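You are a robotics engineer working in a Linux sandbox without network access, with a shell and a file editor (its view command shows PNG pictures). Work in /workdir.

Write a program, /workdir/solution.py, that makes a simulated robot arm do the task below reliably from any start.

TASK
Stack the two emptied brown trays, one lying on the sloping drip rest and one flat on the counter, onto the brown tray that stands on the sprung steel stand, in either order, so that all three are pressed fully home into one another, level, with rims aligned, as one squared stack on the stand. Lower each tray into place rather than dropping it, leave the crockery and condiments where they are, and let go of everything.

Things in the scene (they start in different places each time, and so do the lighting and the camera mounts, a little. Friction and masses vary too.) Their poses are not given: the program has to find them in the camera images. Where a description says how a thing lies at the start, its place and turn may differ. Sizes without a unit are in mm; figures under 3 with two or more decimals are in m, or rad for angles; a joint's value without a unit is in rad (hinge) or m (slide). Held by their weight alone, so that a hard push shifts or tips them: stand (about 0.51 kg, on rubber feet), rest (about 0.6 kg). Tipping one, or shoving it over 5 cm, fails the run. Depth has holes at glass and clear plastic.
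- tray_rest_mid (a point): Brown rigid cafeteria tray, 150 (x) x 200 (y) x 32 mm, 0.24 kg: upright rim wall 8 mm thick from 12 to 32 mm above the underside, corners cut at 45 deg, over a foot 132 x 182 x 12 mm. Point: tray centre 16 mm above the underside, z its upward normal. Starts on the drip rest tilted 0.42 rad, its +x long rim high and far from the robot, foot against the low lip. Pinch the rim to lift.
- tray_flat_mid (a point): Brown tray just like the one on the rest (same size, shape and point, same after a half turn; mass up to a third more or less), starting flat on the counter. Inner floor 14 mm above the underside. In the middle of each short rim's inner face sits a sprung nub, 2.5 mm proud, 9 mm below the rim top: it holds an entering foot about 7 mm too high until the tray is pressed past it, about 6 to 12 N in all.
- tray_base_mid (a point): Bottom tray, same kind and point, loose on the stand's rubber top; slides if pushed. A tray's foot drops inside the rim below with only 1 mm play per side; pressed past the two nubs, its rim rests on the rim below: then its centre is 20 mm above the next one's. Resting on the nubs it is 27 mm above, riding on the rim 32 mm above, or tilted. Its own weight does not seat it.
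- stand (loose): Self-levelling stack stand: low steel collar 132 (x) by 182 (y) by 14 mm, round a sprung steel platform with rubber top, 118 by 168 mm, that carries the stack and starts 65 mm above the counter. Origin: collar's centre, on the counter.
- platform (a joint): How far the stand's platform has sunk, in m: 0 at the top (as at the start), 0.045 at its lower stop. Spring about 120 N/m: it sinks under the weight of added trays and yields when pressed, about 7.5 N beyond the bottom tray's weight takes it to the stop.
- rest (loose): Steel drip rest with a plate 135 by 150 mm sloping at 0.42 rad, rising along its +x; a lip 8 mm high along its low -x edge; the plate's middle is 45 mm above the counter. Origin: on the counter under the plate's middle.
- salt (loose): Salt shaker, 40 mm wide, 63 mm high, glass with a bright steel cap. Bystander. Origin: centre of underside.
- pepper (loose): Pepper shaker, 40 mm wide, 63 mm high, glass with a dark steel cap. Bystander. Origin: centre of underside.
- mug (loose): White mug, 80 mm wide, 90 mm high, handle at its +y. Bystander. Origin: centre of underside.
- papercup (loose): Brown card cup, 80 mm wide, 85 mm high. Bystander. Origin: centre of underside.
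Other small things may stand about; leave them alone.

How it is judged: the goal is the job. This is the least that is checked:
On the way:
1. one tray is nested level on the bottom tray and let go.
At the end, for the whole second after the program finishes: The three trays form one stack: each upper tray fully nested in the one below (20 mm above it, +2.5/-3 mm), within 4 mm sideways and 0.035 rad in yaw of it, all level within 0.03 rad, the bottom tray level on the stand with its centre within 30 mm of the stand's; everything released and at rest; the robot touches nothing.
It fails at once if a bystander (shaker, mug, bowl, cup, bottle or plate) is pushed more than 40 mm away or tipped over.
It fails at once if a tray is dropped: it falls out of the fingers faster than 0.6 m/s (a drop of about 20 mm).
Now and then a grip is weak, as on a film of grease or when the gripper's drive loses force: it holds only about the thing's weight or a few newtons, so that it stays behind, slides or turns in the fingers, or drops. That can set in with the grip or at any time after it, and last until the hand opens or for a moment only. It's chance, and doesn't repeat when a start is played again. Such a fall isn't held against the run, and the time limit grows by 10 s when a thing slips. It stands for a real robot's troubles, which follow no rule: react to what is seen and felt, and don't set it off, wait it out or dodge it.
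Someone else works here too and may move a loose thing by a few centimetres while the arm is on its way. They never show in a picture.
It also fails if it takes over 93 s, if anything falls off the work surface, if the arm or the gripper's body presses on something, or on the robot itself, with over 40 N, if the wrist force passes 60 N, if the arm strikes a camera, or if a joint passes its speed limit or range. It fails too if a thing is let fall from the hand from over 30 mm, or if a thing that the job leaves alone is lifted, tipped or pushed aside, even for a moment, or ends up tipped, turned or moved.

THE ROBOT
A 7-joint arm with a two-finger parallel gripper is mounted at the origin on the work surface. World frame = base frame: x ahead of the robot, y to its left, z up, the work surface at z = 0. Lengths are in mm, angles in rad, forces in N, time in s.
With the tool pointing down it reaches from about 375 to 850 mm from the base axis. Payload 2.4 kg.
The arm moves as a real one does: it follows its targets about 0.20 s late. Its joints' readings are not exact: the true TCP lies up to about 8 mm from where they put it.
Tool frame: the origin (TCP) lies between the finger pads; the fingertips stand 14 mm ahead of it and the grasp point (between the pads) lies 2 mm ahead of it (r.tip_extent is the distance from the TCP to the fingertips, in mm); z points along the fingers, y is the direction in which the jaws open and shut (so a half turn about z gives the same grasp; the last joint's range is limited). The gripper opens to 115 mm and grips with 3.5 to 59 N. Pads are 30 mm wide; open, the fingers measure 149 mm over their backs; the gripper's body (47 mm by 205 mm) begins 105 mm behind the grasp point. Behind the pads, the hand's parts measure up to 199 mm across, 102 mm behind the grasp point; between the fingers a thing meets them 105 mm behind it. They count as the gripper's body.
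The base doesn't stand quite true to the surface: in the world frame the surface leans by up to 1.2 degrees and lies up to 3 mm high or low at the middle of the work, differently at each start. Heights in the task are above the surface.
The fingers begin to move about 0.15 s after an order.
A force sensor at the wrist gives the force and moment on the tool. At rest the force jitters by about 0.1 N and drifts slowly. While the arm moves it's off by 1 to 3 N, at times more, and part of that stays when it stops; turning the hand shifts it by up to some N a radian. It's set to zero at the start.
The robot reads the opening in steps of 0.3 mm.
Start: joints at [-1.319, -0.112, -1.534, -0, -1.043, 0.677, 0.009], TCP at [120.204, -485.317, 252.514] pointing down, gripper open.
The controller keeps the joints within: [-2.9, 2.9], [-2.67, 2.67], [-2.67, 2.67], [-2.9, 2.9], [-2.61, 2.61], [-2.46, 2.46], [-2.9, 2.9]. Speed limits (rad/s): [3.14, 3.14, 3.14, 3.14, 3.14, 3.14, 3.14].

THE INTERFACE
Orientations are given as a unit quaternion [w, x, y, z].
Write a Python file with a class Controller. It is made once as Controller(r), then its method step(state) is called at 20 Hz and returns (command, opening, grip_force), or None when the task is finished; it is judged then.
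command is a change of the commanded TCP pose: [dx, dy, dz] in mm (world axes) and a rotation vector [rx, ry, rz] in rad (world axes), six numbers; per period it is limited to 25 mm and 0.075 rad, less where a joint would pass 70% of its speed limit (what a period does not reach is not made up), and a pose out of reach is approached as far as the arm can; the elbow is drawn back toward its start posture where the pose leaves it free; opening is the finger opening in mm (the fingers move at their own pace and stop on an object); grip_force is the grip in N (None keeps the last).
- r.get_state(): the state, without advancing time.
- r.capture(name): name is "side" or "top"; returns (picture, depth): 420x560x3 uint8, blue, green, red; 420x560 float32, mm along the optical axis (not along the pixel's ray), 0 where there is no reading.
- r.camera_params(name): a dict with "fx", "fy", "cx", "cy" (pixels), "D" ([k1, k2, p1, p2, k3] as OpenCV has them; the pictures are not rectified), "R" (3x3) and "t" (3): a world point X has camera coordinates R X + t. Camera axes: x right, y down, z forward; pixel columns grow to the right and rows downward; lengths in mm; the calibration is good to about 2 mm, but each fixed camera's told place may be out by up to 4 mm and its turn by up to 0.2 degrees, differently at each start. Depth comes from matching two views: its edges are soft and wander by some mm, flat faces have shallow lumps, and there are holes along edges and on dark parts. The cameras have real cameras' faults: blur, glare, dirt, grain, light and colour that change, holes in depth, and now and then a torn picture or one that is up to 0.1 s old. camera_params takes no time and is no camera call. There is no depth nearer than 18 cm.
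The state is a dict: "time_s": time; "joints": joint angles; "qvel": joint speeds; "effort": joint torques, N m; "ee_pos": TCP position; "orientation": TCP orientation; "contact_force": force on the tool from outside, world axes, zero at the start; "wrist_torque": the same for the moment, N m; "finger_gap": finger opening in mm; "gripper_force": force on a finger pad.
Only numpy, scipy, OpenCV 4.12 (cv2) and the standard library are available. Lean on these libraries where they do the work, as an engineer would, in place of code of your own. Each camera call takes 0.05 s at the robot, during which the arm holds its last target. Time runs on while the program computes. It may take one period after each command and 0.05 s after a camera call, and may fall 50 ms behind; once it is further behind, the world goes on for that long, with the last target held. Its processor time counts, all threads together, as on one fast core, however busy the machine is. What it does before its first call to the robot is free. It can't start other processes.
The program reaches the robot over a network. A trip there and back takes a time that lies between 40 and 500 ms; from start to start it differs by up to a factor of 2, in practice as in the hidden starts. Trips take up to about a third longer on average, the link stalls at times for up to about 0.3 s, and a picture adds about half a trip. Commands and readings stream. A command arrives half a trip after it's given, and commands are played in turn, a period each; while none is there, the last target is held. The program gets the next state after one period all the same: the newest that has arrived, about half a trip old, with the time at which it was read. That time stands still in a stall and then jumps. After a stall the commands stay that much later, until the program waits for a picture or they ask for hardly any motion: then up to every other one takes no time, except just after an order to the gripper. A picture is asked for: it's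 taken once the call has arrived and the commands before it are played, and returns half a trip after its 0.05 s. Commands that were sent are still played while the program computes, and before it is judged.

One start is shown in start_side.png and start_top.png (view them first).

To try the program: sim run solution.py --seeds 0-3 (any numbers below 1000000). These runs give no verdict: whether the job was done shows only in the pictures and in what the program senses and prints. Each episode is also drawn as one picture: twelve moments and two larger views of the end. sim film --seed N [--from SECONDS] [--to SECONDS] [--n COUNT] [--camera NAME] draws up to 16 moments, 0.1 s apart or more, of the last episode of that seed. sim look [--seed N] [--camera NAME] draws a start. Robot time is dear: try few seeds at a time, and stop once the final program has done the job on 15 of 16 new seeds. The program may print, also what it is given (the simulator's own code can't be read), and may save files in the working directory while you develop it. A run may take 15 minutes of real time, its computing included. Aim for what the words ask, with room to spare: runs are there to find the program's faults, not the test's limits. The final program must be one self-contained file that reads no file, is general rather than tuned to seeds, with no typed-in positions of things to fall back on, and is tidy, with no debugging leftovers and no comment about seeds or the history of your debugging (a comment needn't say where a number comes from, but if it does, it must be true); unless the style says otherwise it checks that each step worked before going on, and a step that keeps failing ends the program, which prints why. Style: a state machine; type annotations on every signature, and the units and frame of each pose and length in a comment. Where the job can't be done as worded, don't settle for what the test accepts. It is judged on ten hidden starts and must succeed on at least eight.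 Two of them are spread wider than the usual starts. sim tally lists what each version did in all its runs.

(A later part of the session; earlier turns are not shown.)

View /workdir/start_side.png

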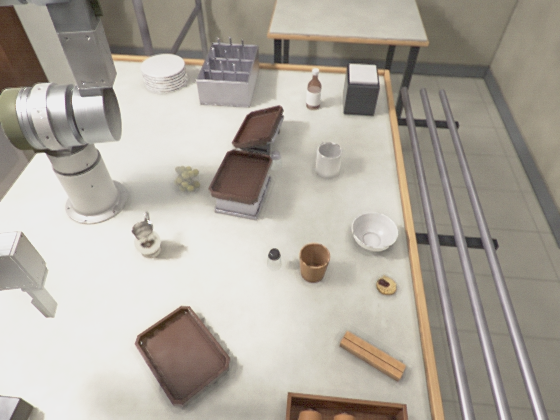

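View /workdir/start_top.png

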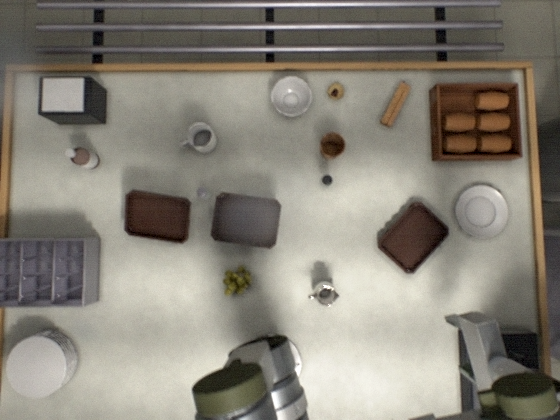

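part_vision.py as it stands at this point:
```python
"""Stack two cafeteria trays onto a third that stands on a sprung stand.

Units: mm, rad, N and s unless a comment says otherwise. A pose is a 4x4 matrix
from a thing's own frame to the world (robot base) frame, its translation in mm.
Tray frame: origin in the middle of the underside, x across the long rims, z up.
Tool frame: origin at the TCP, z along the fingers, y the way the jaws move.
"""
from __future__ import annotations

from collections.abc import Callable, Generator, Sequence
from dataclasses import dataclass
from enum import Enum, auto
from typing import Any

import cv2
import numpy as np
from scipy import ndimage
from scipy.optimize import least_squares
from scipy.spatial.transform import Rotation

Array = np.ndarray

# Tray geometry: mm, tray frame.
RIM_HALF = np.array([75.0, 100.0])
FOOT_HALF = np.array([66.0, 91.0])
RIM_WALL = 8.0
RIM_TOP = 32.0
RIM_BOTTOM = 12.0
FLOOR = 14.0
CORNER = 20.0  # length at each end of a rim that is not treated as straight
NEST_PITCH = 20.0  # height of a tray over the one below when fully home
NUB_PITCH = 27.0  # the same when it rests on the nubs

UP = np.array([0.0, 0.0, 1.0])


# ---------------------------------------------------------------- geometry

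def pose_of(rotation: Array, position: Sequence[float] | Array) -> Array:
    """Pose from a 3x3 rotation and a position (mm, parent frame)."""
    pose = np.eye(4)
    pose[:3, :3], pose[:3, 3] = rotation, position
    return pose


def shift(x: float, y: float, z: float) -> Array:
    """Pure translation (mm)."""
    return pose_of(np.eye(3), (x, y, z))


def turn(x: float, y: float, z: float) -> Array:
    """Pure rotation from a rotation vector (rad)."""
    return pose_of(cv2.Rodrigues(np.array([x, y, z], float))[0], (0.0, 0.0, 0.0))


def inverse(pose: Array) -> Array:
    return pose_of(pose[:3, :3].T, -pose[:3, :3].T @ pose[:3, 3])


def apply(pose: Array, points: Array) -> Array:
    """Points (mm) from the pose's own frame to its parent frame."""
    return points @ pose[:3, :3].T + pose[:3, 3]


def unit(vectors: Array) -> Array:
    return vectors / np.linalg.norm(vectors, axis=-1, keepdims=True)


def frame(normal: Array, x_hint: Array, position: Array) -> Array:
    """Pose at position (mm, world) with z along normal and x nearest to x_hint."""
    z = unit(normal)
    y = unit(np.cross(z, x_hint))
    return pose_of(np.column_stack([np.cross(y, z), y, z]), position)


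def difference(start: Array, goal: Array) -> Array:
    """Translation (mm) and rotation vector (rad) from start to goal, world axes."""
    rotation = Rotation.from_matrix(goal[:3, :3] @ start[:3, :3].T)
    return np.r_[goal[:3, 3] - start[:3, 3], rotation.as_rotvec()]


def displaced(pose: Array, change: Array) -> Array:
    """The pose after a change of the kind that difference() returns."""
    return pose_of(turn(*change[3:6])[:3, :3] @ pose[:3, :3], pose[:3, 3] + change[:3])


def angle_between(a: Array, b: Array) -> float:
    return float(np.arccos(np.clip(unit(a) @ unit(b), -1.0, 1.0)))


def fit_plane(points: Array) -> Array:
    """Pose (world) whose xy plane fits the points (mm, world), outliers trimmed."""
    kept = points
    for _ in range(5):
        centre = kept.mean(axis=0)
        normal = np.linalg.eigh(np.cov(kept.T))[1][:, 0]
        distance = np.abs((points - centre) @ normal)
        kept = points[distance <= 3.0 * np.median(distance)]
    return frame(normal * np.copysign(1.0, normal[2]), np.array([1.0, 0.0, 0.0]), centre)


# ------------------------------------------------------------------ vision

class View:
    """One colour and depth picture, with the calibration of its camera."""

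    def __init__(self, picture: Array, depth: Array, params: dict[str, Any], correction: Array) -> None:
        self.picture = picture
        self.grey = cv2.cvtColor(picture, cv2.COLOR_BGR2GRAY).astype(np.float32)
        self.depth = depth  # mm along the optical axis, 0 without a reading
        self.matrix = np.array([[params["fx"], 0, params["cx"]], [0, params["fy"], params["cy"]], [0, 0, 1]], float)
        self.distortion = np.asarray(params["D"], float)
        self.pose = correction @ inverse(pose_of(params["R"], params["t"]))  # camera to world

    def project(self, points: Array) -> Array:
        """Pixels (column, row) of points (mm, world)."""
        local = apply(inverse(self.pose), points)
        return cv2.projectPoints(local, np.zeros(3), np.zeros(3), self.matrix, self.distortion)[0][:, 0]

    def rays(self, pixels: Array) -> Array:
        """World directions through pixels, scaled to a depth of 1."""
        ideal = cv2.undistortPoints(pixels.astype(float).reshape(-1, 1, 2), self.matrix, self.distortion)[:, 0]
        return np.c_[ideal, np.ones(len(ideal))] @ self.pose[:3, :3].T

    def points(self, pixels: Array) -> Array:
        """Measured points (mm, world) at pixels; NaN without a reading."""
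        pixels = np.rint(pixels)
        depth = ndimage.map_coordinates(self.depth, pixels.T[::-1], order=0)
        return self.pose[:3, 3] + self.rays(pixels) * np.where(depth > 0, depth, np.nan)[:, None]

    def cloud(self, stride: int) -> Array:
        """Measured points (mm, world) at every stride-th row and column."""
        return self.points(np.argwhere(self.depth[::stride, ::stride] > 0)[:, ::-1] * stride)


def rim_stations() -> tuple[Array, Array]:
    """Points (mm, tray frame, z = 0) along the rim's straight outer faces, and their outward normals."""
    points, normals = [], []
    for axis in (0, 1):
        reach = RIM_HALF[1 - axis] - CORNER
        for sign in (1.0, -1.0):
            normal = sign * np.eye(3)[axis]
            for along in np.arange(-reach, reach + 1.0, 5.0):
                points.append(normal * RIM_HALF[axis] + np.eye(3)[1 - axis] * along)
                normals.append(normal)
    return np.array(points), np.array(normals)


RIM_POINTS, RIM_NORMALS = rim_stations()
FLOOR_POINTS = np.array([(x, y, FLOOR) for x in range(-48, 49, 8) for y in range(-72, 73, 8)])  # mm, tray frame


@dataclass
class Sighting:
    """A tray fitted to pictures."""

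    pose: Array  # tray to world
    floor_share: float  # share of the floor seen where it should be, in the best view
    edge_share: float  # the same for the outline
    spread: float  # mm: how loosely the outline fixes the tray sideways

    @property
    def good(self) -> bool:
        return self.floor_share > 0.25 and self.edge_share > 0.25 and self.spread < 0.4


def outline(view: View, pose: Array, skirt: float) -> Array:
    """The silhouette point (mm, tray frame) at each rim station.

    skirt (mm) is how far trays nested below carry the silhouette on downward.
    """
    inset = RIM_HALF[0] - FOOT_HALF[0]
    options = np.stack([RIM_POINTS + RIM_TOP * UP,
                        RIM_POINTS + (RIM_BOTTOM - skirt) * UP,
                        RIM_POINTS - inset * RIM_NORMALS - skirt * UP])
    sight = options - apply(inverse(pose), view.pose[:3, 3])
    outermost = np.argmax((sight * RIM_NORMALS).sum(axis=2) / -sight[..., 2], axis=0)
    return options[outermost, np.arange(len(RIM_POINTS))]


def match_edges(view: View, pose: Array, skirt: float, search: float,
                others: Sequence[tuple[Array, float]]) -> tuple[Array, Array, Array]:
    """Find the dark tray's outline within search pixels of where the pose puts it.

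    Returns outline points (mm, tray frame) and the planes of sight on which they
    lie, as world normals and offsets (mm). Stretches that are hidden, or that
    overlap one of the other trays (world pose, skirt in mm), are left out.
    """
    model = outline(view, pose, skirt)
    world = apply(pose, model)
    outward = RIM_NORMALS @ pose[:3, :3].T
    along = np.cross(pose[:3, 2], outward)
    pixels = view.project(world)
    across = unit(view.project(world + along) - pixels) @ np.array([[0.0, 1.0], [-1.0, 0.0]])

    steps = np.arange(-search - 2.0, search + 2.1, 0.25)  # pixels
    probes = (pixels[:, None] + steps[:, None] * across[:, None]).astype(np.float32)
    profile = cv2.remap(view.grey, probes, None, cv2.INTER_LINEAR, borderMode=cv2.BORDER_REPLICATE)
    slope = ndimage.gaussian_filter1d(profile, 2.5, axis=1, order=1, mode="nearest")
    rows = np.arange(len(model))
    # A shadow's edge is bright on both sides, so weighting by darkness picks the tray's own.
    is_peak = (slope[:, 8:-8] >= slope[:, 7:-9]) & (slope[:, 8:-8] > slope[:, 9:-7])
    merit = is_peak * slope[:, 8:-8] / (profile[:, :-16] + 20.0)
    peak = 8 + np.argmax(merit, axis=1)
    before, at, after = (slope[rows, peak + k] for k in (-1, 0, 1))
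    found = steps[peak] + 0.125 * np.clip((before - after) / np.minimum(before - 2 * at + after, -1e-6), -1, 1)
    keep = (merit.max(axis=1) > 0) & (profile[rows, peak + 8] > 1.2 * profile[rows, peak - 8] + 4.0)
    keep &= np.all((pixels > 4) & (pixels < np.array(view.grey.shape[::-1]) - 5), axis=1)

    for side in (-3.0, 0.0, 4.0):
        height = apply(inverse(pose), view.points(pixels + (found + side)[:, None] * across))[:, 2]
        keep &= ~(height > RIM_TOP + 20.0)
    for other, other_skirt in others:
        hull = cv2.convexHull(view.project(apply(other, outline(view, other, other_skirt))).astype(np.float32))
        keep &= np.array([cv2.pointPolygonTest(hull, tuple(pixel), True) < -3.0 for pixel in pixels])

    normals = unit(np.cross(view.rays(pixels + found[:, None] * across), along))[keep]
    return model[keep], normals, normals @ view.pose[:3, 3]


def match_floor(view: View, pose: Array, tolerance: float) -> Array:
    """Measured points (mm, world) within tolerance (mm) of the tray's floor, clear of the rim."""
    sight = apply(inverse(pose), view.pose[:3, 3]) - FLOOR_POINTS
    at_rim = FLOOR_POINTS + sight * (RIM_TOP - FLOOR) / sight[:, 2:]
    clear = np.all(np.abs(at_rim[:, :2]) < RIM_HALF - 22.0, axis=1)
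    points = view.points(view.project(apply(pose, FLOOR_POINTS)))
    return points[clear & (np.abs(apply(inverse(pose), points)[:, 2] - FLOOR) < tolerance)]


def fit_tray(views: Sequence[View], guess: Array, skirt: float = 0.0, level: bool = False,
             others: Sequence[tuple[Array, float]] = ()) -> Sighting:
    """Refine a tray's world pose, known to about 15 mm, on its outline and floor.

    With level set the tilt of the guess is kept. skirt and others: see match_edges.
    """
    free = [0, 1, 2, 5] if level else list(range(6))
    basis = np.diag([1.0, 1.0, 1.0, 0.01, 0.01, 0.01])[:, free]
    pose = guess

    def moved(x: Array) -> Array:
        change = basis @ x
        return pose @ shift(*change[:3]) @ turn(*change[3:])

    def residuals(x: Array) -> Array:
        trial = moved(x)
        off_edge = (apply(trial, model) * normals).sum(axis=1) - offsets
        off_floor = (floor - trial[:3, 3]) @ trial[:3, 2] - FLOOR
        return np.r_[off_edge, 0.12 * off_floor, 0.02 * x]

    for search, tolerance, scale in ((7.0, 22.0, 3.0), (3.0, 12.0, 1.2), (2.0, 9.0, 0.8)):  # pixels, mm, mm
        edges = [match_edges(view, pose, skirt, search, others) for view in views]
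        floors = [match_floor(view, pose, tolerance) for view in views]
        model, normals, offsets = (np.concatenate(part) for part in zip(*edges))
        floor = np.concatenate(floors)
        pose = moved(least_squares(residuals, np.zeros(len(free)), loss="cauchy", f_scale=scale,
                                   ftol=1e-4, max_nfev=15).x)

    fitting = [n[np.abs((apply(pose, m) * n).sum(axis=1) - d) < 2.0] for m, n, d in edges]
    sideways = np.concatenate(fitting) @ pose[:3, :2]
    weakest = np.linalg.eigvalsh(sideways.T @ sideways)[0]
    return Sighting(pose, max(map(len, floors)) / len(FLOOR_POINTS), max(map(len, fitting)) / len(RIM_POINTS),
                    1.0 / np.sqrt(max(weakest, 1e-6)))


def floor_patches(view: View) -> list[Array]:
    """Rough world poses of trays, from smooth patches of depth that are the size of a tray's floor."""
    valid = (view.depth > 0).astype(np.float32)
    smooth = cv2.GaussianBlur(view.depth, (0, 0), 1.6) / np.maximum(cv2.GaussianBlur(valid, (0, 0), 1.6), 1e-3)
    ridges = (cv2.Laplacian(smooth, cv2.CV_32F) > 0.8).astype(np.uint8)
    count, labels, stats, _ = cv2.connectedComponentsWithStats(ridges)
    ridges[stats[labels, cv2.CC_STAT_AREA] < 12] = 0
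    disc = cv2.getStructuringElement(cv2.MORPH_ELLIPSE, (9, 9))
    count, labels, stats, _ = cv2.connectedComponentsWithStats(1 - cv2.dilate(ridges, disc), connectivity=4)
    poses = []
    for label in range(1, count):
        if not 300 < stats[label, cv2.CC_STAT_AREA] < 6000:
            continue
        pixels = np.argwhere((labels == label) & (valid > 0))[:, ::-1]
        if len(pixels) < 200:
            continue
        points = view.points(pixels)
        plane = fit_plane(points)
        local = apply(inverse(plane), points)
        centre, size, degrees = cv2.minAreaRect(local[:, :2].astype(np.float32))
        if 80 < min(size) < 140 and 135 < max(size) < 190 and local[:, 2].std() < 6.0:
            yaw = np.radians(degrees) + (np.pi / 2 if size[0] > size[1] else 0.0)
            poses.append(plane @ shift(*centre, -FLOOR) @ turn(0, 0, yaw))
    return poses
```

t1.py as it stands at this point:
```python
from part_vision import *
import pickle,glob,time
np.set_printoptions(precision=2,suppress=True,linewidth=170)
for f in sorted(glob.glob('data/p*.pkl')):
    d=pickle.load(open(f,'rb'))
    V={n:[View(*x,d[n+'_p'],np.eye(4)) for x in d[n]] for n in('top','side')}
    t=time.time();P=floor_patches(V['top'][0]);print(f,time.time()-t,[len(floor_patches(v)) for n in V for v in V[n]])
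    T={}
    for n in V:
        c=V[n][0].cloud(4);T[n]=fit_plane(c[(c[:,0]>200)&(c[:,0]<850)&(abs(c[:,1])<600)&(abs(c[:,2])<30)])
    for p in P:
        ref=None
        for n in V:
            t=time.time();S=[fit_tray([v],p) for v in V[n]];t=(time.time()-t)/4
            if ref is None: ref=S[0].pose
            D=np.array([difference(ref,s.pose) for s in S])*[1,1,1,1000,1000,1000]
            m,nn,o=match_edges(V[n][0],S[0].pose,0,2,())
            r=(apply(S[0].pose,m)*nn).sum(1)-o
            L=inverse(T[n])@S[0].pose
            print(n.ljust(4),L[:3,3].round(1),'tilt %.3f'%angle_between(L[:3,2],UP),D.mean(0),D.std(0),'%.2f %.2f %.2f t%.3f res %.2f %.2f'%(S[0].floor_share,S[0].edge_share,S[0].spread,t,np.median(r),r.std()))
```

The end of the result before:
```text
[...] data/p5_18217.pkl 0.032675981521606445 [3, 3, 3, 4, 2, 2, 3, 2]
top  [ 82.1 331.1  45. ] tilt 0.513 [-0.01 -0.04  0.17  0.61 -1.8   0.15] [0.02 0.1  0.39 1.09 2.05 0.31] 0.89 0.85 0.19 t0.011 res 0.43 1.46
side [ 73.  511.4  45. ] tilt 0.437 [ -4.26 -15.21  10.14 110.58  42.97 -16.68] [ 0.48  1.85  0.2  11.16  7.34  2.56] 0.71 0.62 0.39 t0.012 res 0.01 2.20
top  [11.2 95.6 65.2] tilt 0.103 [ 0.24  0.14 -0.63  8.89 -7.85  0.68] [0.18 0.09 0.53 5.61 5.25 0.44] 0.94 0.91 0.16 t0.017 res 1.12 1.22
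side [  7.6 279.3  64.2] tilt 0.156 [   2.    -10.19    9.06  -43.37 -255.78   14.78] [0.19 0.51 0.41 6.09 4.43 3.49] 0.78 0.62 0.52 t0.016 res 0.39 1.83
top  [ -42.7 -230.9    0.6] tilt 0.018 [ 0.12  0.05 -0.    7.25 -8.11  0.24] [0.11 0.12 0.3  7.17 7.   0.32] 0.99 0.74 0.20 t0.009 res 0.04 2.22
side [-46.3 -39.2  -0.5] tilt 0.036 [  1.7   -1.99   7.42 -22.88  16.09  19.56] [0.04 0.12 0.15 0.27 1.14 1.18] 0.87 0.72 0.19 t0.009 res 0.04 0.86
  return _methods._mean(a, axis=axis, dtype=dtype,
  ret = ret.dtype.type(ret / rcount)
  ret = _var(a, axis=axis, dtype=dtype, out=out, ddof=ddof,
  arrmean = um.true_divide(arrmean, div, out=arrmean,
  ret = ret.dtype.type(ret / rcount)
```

```bash
cd /workdir; cat > t2.py <<'E'
from part_vision import *
import pickle,glob,time
np.set_printoptions(precision=2,suppress=True,linewidth=170)
def draw(v,pose,skirt=0,others=(),Z=6,H=52):
    c=v.project(apply(pose,np.array([[0,0,16.]])))[0].astype(int)
    im=cv2.copyMakeBorder(v.picture,H,H,H,H,0)[c[1]:c[1]+2*H,c[0]:c[0]+2*H]
    im=(255*(im/255.)**0.7).astype('u1')
    im=cv2.resize(im,None,fx=Z,fy=Z,interpolation=cv2.INTER_CUBIC)
    f=lambda q:tuple(np.rint((q-c+H+.5)*Z-.5).astype(int))
    for q in v.project(apply(pose,outline(v,pose,skirt))): cv2.circle(im,f(q),1,(0,255,0),-1)
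    m,n,o=match_edges(v,pose,skirt,2,others)[:3]
    if len(m):
        w=apply(pose,m);w=w-n*((w*n).sum(1)-o)[:,None]
        for q in v.project(w): cv2.circle(im,f(q),1,(0,0,255),-1)
    return im
if __name__=='__main__':
  out=[]
  for f in sorted(glob.glob('data/p*.pkl')):
    d=pickle.load(open(f,'rb'))
    V={n:[View(*x,d[n+'_p'],np.eye(4)) for x in d[n]] for n in('top','side')}
    P=floor_patches(V['top'][0])
    p=[p for p in P if p[2,3]>50 and p[0,3]>300 and p[2,2]>.98][0]
    for n in V:
        v=V[n][0]
        c=v.cloud(4);T=fit_plane(c[(c[:,0]>200)&(c[:,0]<850)&(abs(c[:,1])<600)&(abs(c[:,2])<30)])
        s=fit_tray([v],frame(T[:3,2],p[:3,0],p[:3,3]),level=True)
        out.append(draw(v,s.pose,Z=5))
  cv2.imwrite('pics/a.png',np.vstack([np.hstack(out[i:i+4]) for i in (0,4,8)]))
E
python3 t2.py
```

View /workdir/pics/a.png

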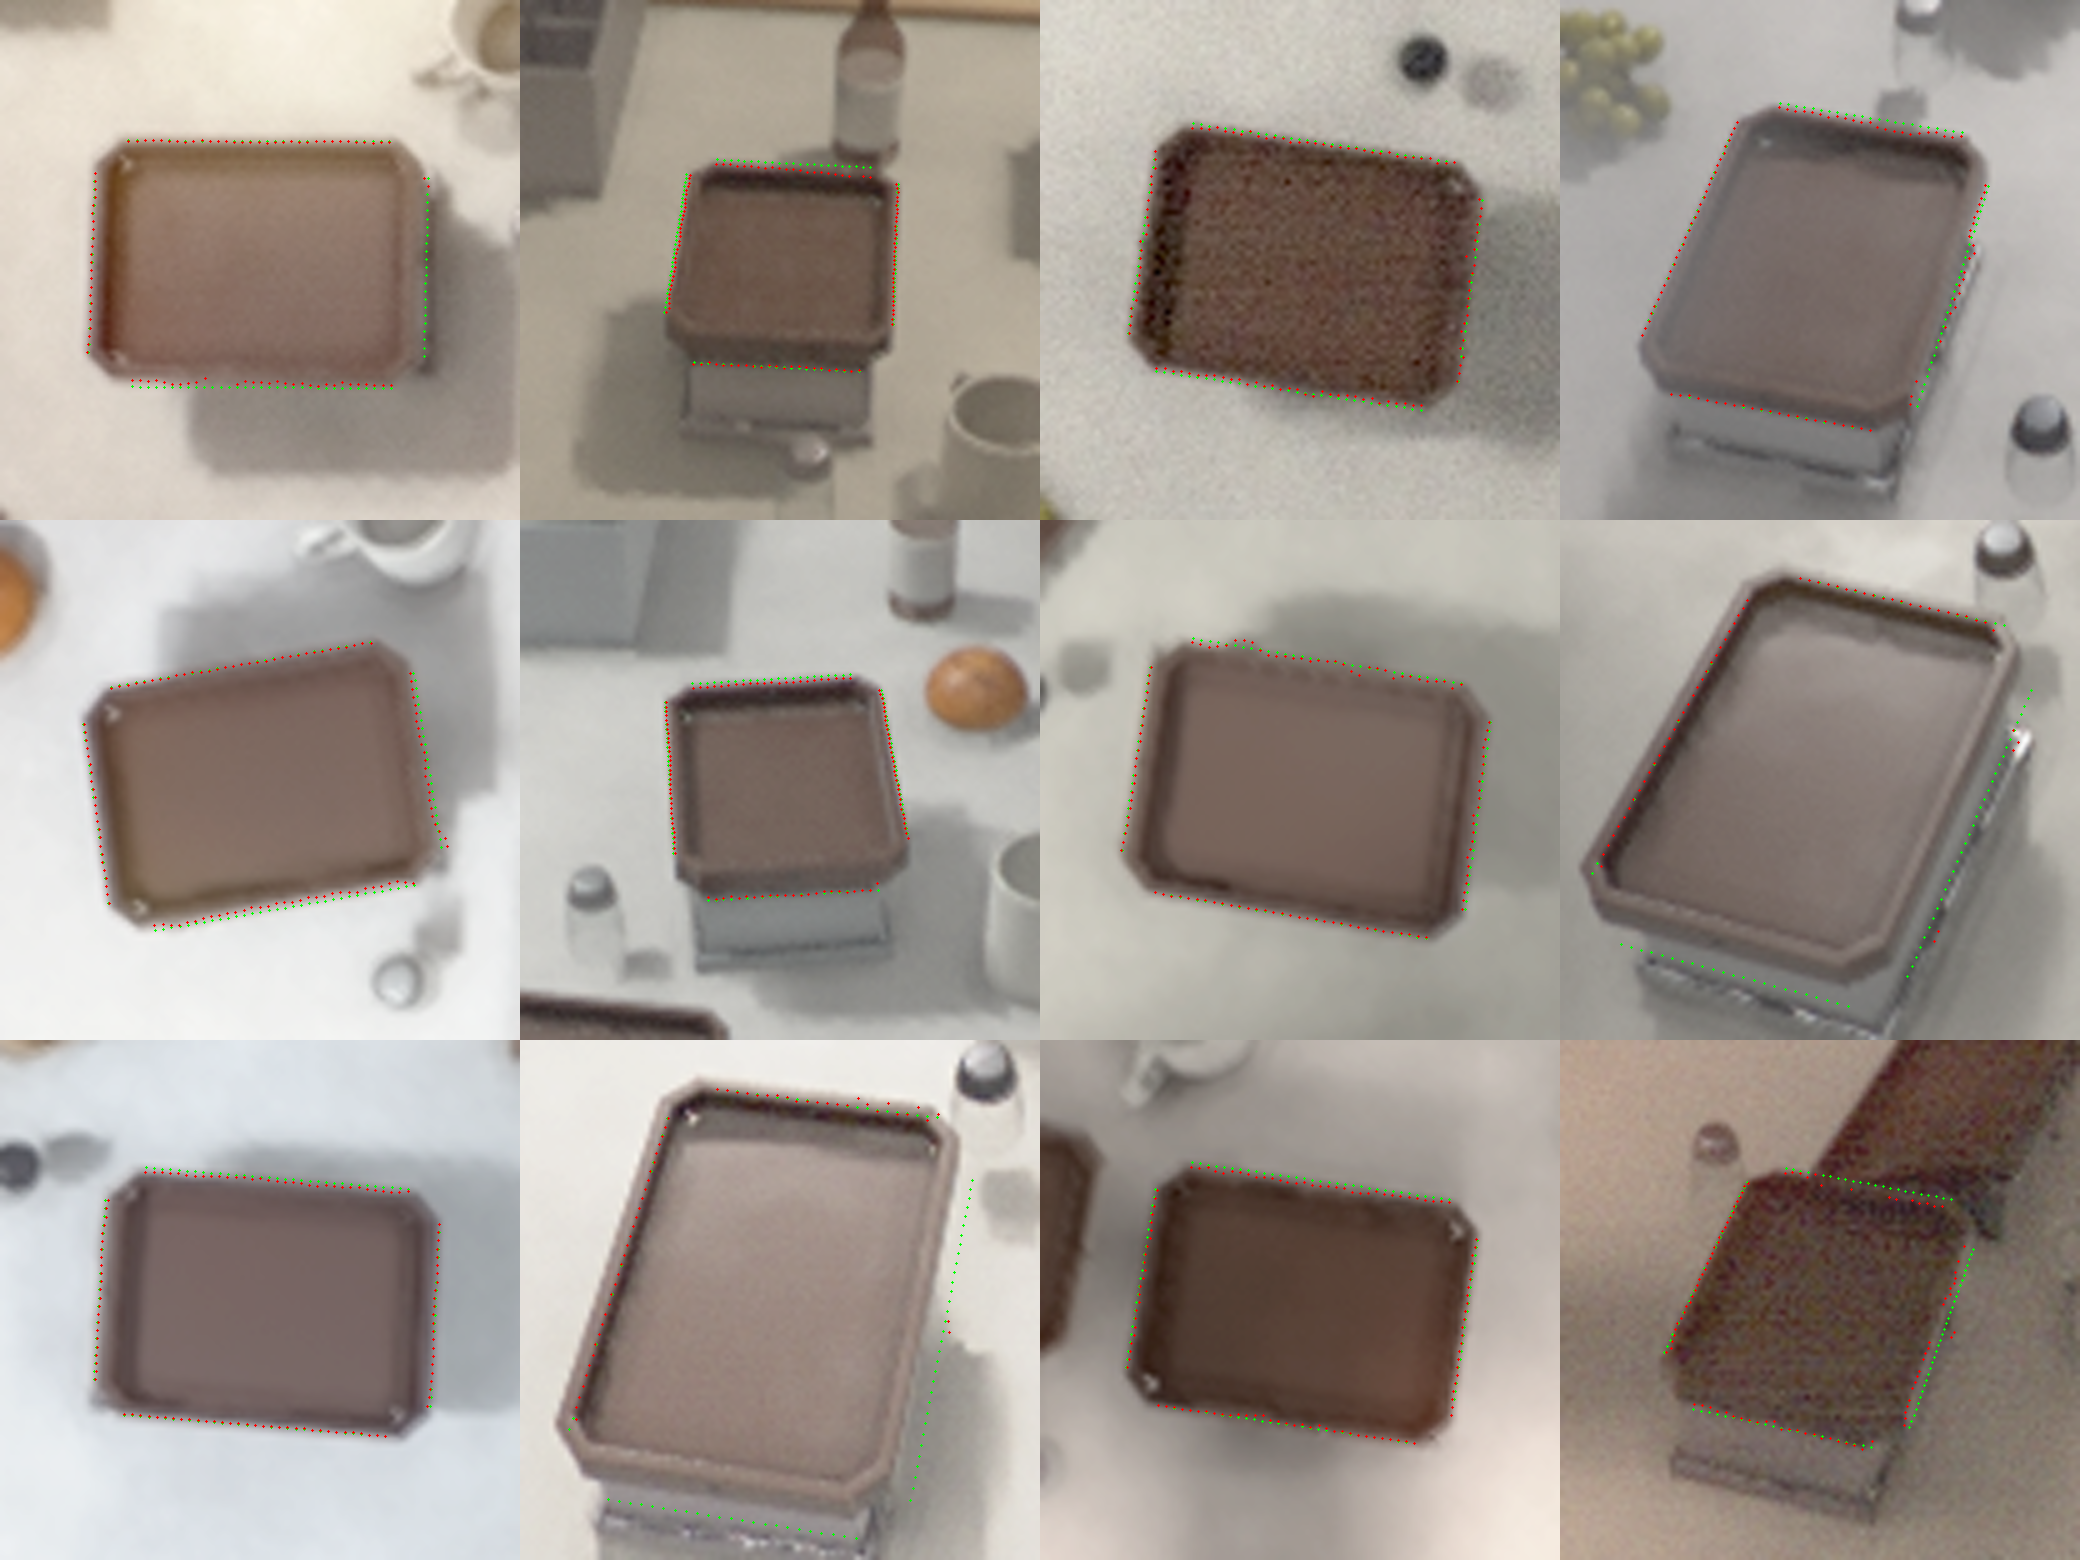

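```bash
cd /workdir; python3 - <<'E'
s=open('part_vision.py').read()
a=s.index('def match_edges'); b=s.index('def match_floor')
s=s[:a]+'''class EdgeScan:
    """Brightness profiles across the outline that a tray at a world pose has in one view.

    Stations that are hidden, or that overlap one of the other trays
    (world pose, skirt in mm), are marked as not usable.
    """

    STEPS = np.arange(-12.0, 12.1, 0.25)  # pixels, outward

    def __init__(self, view: View, pose: Array, skirt: float, others: Others) -> None:
        self.view = view
        self.model = outline(view, pose, skirt)  # mm, tray frame
        world = apply(pose, self.model)
        outward = RIM_NORMALS @ pose[:3, :3].T
        self.along = np.cross(pose[:3, 2], outward)
        self.pixels = view.project(world)
        self.across = unit(view.project(world + self.along) - self.pixels) @ np.array([[0.0, 1.0], [-1.0, 0.0]])
        self.gain = ((view.project(world + outward) - self.pixels) * self.across).sum(axis=1)  # pixels per mm

        probes = (self.pixels[:, None] + self.STEPS[:, None] * self.across[:, None]).astype(np.float32)
        light = cv2.remap(view.light, probes, None, cv2.INTER_LINEAR, borderMode=cv2.BORDER_REPLICATE)
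        self.slope = ndimage.gaussian_filter1d(light, 2.0, axis=1, order=1, mode="nearest")
        self.contrast = 4.0 * self.slope / (ndimage.gaussian_filter1d(light, 4.0, axis=1) + 0.01)  # per pixel

        self.usable = np.all((self.pixels > 4) & (self.pixels < np.array(view.light.shape[::-1]) - 5), axis=1)
        for side in (-3.0, 0.0, 4.0):
            height = apply(inverse(pose), view.points(self.pixels + side * self.across))[:, 2]
            self.usable &= ~(height > RIM_TOP + 25.0)
        for other, other_skirt in others:
            hull = cv2.convexHull(view.project(apply(other, outline(view, other, other_skirt))).astype(np.float32))
            self.usable &= [cv2.pointPolygonTest(hull, tuple(pixel), True) < -2.5 for pixel in self.pixels]

    def support(self, offsets: Array) -> Array:
        """How well each row of outward station offsets (mm) lands on edges."""
        strength = np.sqrt(np.maximum(self.slope, 0.0) * np.clip(self.contrast, 0.0, 0.3)) * self.usable[:, None]
        index = np.clip(np.rint(4.0 * (offsets * self.gain - self.STEPS[0])), 0, len(self.STEPS) - 1).astype(int)
        return strength[np.arange(len(strength)), index].sum(axis=-1)

    def matches(self) -> tuple[Array, Array, Array]:
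        """Outline points (mm, tray frame) with an edge close by, and the world
        normals and offsets (mm) of the planes of sight through those edges."""
        near = np.flatnonzero(np.abs(self.STEPS) <= 1.75)
        rows = np.arange(len(self.model))
        peak = near[np.argmax(self.slope[:, near], axis=1)]
        before, at, after = (self.slope[rows, peak + k] for k in (-1, 0, 1))
        keep = self.usable & (at > before) & (at > after) & (self.contrast[rows, peak] > 0.12)
        found = self.STEPS[peak] + 0.125 * (before - after) / np.where(keep, before - 2 * at + after, np.inf)
        normals = unit(np.cross(self.view.rays(self.pixels + found[:, None] * self.across), self.along))[keep]
        return self.model[keep], normals, normals @ self.view.pose[:3, 3]


'''+s[b:]
a=s.index('def fit_tray'); b=s.index('def floor_patches')
s=s[:a]+'''def fit_tray(views: Sequence[View], guess: Array, skirt: float = 0.0, level: bool = False,
             others: Others = ()) -> Sighting:
    """Refine a tray's world pose, known to about 15 mm, on its floor and outline.

    With level set the tilt of the guess is kept. For skirt (mm) see outline().
    """
    pose = guess
    floor = np.concatenate([match_floor(view, pose, 25.0) for view in views])
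    if len(floor) < 40:
        return Sighting(pose, 0.0, 0.0, np.inf)
    plane = fit_plane(floor)
    if not level:
        pose = frame(plane[:3, 2], pose[:3, 0], pose[:3, 3])
    pose = pose @ shift(0, 0, apply(inverse(pose), plane[:3, 3])[2] - FLOOR)
    x, y, yaw = SEARCH[np.argmax(sum(EdgeScan(view, pose, skirt, others).support(SEARCH_OFFSETS) for view in views))]
    pose = pose @ shift(x, y, 0) @ turn(0, 0, yaw)

    basis = np.diag([1.0, 1.0, 1.0, 0.01, 0.01, 0.01])[:, [0, 1, 2, 5] if level else slice(6)]

    def moved(free: Array) -> Array:
        change = basis @ free
        return pose @ shift(*change[:3]) @ turn(*change[3:])

    def residuals(free: Array) -> Array:
        trial = moved(free)
        off_edge = (apply(trial, model) * normals).sum(axis=1) - offsets
        off_floor = (floor - trial[:3, 3]) @ trial[:3, 2] - FLOOR
        return np.r_[off_edge, 0.4 * off_floor, 0.02 * free]

    for _ in range(2):
        edges = [EdgeScan(view, pose, skirt, others).matches() for view in views]
        floors = [match_floor(view, pose, 9.0) for view in views]
        model, normals, offsets = (np.concatenate(part) for part in zip(*edges))
        floor = np.concatenate(floors)
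        pose = moved(least_squares(residuals, np.zeros(basis.shape[1]), loss="soft_l1", ftol=1e-4, max_nfev=15).x)

    fitting = [n[np.abs((apply(pose, m) * n).sum(axis=1) - d) < 2.0] for m, n, d in edges]
    sideways = np.concatenate(fitting) @ pose[:3, :2]
    weakest = np.linalg.eigvalsh(sideways.T @ sideways)[0]
    return Sighting(pose, max(map(len, floors)) / len(FLOOR_POINTS), max(map(len, fitting)) / len(RIM_POINTS),
                    1.0 / np.sqrt(max(weakest, 1e-6)))


'''+s[b:]
s=s.replace("self.grey = cv2.cvtColor(picture, cv2.COLOR_BGR2GRAY).astype(np.float32)","self.light = (cv2.cvtColor(picture, cv2.COLOR_BGR2GRAY) / np.float32(255)) ** GAMMA  # linear, 0 to 1")
s=s.replace("UP = np","GAMMA = 2.2\nUP = np").replace("Array = np.ndarray\n","Array = np.ndarray\nOthers = Sequence[tuple[Array, float]]\n")
s=s.replace('''

@dataclass
class Sighting''','''# Coarse search grid (x and y in mm, yaw in rad, tray frame) and how far each entry moves each station outward (mm).
SEARCH = np.mgrid[-18:19:2, -18:19:2, -0.06:0.07:0.03].reshape(3, -1).T
SEARCH_OFFSETS = SEARCH @ np.c_[RIM_NORMALS[:, :2], np.cross(RIM_POINTS, RIM_NORMALS)[:, 2]].T


@dataclass
class Sighting''',1)
open('part_vision.py','w').write(s)
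s=open('t2.py').read().replace("match_edges(v,pose,skirt,2,others)[:3]","EdgeScan(v,pose,skirt,others).matches()");open('t2.py','w').write(s)
E
cat > t1.py <<'E'
from part_vision import *
import part_vision as pv
import pickle,glob,time,sys
np.set_printoptions(precision=1,suppress=True,linewidth=190,floatmode='fixed',sign=' ')
for g in (1.0,1.5,2.2,2.8):
 pv.GAMMA=g; W={'top':[],'side':[]};Y=[]
 for f in sorted(glob.glob('data/p*.pkl')):
    d=pickle.load(open(f,'rb'))
    V={n:[View(*x,d[n+'_p'],np.eye(4)) for x in d[n]] for n in('top','side')}
    P=[p for p in floor_patches(V['top'][0]) if p[0,3]>250]
    T={}
    for n in V:
        c=V[n][0].cloud(4);T[n]=fit_plane(c[(c[:,0]>200)&(c[:,0]<850)&(abs(c[:,1])<600)&(abs(c[:,2])<30)])
    for p in P:
        ref=None
        for n in V:
            t=time.time();S=[fit_tray([v],p) for v in V[n]];t=(time.time()-t)/4
            if ref is None: ref=S[0].pose;p=ref
            D=np.array([difference(ref,s.pose) for s in S])*[1,1,1,1000,1000,1000]
            m,nn,o=EdgeScan(V[n][0],S[0].pose,0,()).matches()
            r=(apply(S[0].pose,m)*nn).sum(1)-o
            sd=np.array([np.median(r[k]) if k.any() else np.nan for k in (m[:,0]>60,m[:,0]<-60,m[:,1]>85,m[:,1]<-85)])
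            W[n]+=[sd[0]+sd[1],sd[2]+sd[3]]
            L=inverse(T[n])@S[0].pose
            if g==2.2:print(f[5:7],n.ljust(4),S[0].pose[:2,3].round(0),'%.1f'%L[2,3],'tilt %.3f'%angle_between(L[:3,2],UP),D.mean(0),D.std(0),'%.2f %.2f %.2f t%.3f'%(S[0].floor_share,S[0].edge_share,S[0].spread,t),sd)
 print(g,{n:(np.nanmean(W[n]).round(2),np.nanstd(W[n]).round(2)) for n in W})
E
python3 t1.py; python3 t2.py
```

```text
1.0 {'top': (np.float64(1.36), np.float64(1.9)), 'side': (np.float64(0.94), np.float64(1.65))}
1.5 {'top': (np.float64(0.79), np.float64(1.46)), 'side': (np.float64(0.61), np.float64(1.27))}
p0 top  [ 567.0    2.0] -0.8 tilt 0.034 [  0.2  -0.1   0.1   0.4 -12.2   0.5] [ 0.2  0.1  0.2  3.7  9.0  0.4] 0.99 0.71 0.16 t0.009 [-1.2 -0.1 -1.4 -0.7]
p0 side [ 569.0    2.0] 0.6 tilt 0.016 [  1.7   0.3  -0.1 -19.5 -43.7  -0.3] [  0.4   1.1   0.3  10.0   8.0   6.7] 0.87 0.87 0.22 t0.009 [ 0.4  0.6  1.5  0.3]
p0 top  [ 557.0  366.0] 65.5 tilt 0.012 [ -0.1   0.1   0.1 -11.6  -0.1  -1.5] [ 0.0  0.1  0.3  6.9  4.6  0.9] 1.00 0.81 0.21 t0.008 [ 0.1  0.2 -0.0  0.4]
p0 side [ 558.0  363.0] 65.0 tilt 0.026 [  1.2  -2.4  -2.1 -29.2  14.3  -2.1] [ 0.2  0.4  0.3  1.6  6.7  0.5] 0.84 0.93 0.28 t0.009 [ 0.4  0.7 -0.0  0.3]
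p0 top  [ 411.0 -437.0] 44.1 tilt 0.406 [-0.0 -0.0 -0.1 -3.6  3.4 -1.5] [ 0.0  0.1  0.2  4.7  2.2  1.0] 0.91 0.96 0.16 t0.008 [-0.7 -0.6  0.3  0.2]
p0 side [ 412.0 -434.0] 44.5 tilt 0.423 [  1.3   2.6   0.1  -2.0 -18.7   1.4] [ 0.0  0.2  0.3  1.8  1.9  1.1] 0.80 0.78 0.24 t0.009 [ 0.1  0.3  2.3  0.1]
p1 top  [ 545.0  325.0] 44.7 tilt 0.396 [ 0.0  0.1 -0.4  3.2  1.7 -0.9] [ 0.1  0.1  0.3  2.0  2.8  1.2] 0.91 0.84 0.18 t0.009 [-0.2 -0.3  1.9  0.9]
p1 side [ 537.0  320.0] 45.1 tilt 0.441 [ -6.4  -4.7  -3.2  39.0 -70.1 -36.5] [  1.2   2.2   0.5  15.8  10.3  11.7] 0.58 0.73 0.36 t0.010 [-0.2 -0.2 -2.3 -0.9]
p1 top  [446.0 -86.0] 65.1 tilt 0.026 [ 0.1  0.1  0.1  2.0 -2.9 -4.7] [ 0.2  0.1  0.1  2.0  4.8  3.5] 0.99 0.93 0.15 t0.009 [-0.3 -0.3 -0.3 -0.1]
p1 side [445.0 -83.0] 65.6 tilt 0.013 [ -0.3   2.9  -4.4  -0.2 -17.4   3.9] [ 0.1  0.1  0.2  0.6  7.9  2.1] 0.95 0.82 0.19 t0.009 [-0.1 -1.1  0.1  0.2]
p1 top  [ 369.0 -446.0] 0.3 tilt 0.005 [ 0.3 -0.4 -0.3 -5.9 -7.1  1.6] [ 0.3  0.3  0.2  9.0  5.9  2.9] 0.92 0.81 0.18 t0.009 [-0.2 -0.1 -0.5 -0.5]
p1 side [ 368.0 -445.0] 0.3 tilt 0.013 [-0.5  1.0 -5.0  5.8 -4.5 -9.1] [ 0.1  0.1  0.2  6.0  2.1  1.5] 0.91 0.93 0.15 t0.009 [-0.1  0.5  0.4  0.3]
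p2 top  [ 560.0 -369.0] 44.9 tilt 0.430 [ 0.1  0.1 -0.1 10.6  0.8  2.3] [ 0.2  0.1  0.3  6.6  8.7  2.1] 1.00 1.00 0.15 t0.009 [ 0.4  0.5  0.3  0.3]
p2 side [ 564.0 -377.0] 44.9 tilt 0.431 [ 3.1 -7.7  2.4  8.2 -5.2 -2.6] [ 0.0  0.1  0.0  1.9  1.6  0.2] 0.87 0.73 0.25 t0.009 [ 0.1  0.3  1.4 -0.0]
p2 top  [ 540.0  292.0] 65.7 tilt 0.007 [ 0.0  0.0 -0.2 -1.2 -1.1 -0.1] [ 0.0  0.1  0.1  6.1  2.9  0.7] 0.99 0.96 0.16 t0.009 [ 0.1  0.2  0.3  0.4]
p2 side [ 544.0  283.0] 64.3 tilt 0.012 [  3.5  -8.3  -1.2 -17.7  14.6  -1.0] [ 0.1  0.4  0.3  1.7  0.4  0.4] 0.89 0.99 0.24 t0.009 [ 0.2  0.2 -0.1 -0.0]
p2 top  [ 415.0   61.0] 0.4 tilt 0.023 [ 0.1 -0.0 -0.5 -1.9 -3.9 -0.6] [ 0.2  0.2  0.4  5.6  6.8  0.7] 0.98 0.96 0.15 t0.009 [-0.3 -0.4 -0.7 -0.8]
p2 side [ 419.0   53.0] -0.3 tilt 0.020 [  3.4  -8.6   0.6 -44.7 -15.3  -2.1] [ 0.1  0.3  0.4  3.4  4.7  2.7] 0.84 0.78 0.20 t0.008 [-0.1 -0.0  0.3  1.4]
p3 top  [590.0 -81.0] -0.9 tilt 0.020 [-0.1 -0.0  0.3 -1.8  5.9 -0.1] [ 0.1  0.1  0.2  7.1  5.2  0.8] 0.99 0.87 0.17 t0.009 [-0.1 -0.1 -0.3 -0.2]
p3 side [585.0 -83.0] 0.7 tilt 0.018 [ -4.9  -2.0   0.5 -15.5  21.9   7.9] [ 0.0  0.2  0.3  2.2  3.2  1.1] 0.87 0.97 0.18 t0.009 [ 0.2  0.2  0.3  0.2]
p3 top  [ 375.0 -295.0] 65.4 tilt 0.007 [ 0.2  0.1  0.1  4.2 -5.6  0.5] [ 0.2  0.1  0.2  5.8  7.3  0.7] 1.00 0.96 0.15 t0.009 [-0.3 -0.5  0.1  0.1]
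p3 side [ 370.0 -299.0] 65.5 tilt 0.031 [ -5.0  -3.4  -0.2 -24.6 -14.6  12.3] [ 0.1  0.0  0.2  1.6  2.4  0.6] 0.87 0.89 0.19 t0.011 [ 0.5  0.4  0.9  1.8]
p3 top  [ 386.0  335.0] 45.3 tilt 0.426 [ 0.0  0.1 -0.1 -1.3 -2.3  0.0] [ 0.0  0.0  0.1  2.5  4.2  0.1] 0.91 0.79 0.22 t0.010 [ 0.3  0.3  3.8  0.5]
p3 side [ 382.0  320.0] 46.8 tilt 0.422 [ -3.3 -17.3   2.1  29.4  23.4 -17.5] [  0.6   1.1   0.5   7.0  11.9   6.2] 0.70 0.62 0.40 t0.009 [-0.3 -2.2 -1.0 -0.1]
p4 top  [ 600.0    4.0] 44.0 tilt 0.436 [-0.1 -0.0  0.8 -0.8 -1.7  0.1] [ 0.1  0.1  0.6  2.5  3.2  0.5] 0.91 0.99 0.15 t0.009 [-0.0 -0.0 -0.8 -0.7]
p4 side [ 601.0    0.0] 47.0 tilt 0.417 [ -0.1  -3.0   6.9  35.8  -0.5 -47.5] [  1.0   1.0   0.7   6.5   6.6  11.5] 0.76 0.57 0.34 t0.009 [-0.1 -0.3 -0.6  0.0]
p4 top  [ 478.0  241.0] -0.4 tilt 0.009 [-0.1  0.0  0.4  7.3  5.3  1.7] [ 0.1  0.1  0.3  7.6  6.6  1.2] 1.00 0.65 0.17 t0.009 [-0.0  0.1 -0.4 -0.5]
p4 side [ 476.0  239.0] 0.9 tilt 0.033 [ -1.7  -1.1   5.9 -20.9  -2.7  -2.2] [ 0.1  0.7  0.5  2.0  1.7  1.1] 0.75 0.87 0.20 t0.009 [ 0.2  0.7  0.1  0.1]
p4 top  [ 478.0 -343.0] 65.3 tilt 0.016 [  0.4   0.1   0.3   5.4 -19.6   1.2] [  0.4   0.1   0.3   5.6  17.1   0.9] 0.98 1.00 0.15 t0.009 [-0.2 -0.1 -0.5 -0.3]
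p4 side [ 479.0 -343.0] 65.8 tilt 0.027 [  0.4  -0.1   4.6  -3.5 -38.6  -1.0] [ 0.0  0.0  0.1  2.1  2.9  0.6] 0.95 0.96 0.17 t0.009 [ 0.4  0.5  0.5  0.6]
p5 top  [ 589.0  314.0] 44.8 tilt 0.425 [-0.0 -0.2  0.3 -5.8 -4.1 -0.9] [ 0.0  0.2  0.3  5.9  3.3  0.6] 0.92 0.80 0.21 t0.009 [ 0.3  0.2  0.9  2.2]
p5 side [ 586.0  303.0] 44.5 tilt 0.418 [-2.1 -9.5 10.1 16.3 -3.7 -3.9] [  0.6   1.7   0.5  20.7   5.5  12.7] 0.71 0.70 0.36 t0.009 [-0.2 -0.2 -1.3 -0.1]
p5 top  [ 522.0   78.0] 66.0 tilt 0.012 [-0.0  0.1 -0.5  4.5  4.7  0.5] [ 0.1  0.1  0.4  3.2  5.8  0.3] 0.99 0.99 0.15 t0.009 [-0.2 -0.1 -0.3 -0.4]
p5 side [ 521.0   77.0] 64.3 tilt 0.050 [-1.7 -2.6  8.1  7.2 -8.4 -3.6] [  0.6   1.1   0.4   5.5  20.1   8.5] 0.83 0.49 0.34 t0.010 [ 1.2  2.4  0.6  0.5]
p5 top  [ 464.0 -249.0] 0.5 tilt 0.014 [ 0.0  0.1  0.2  9.1 -1.1  0.2] [ 0.1  0.1  0.2  6.5  4.5  0.2] 0.99 0.79 0.20 t0.009 [-0.7 -0.8 -0.0 -0.1]
p5 side [ 466.0 -250.0] -0.3 tilt 0.012 [  2.1  -0.3   7.7 -10.3  -5.1  11.6] [ 0.1  0.1  0.1  1.6  3.3  2.9] 0.87 0.86 0.16 t0.009 [-0.1 -0.7  0.4  0.2]
2.2 {'top': (np.float64(-0.06), np.float64(1.28)), 'side': (np.float64(0.37), np.float64(1.3))}
2.8 {'top': (np.float64(-0.76), np.float64(1.32)), 'side': (np.float64(-0.01), np.float64(1.49))}
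```

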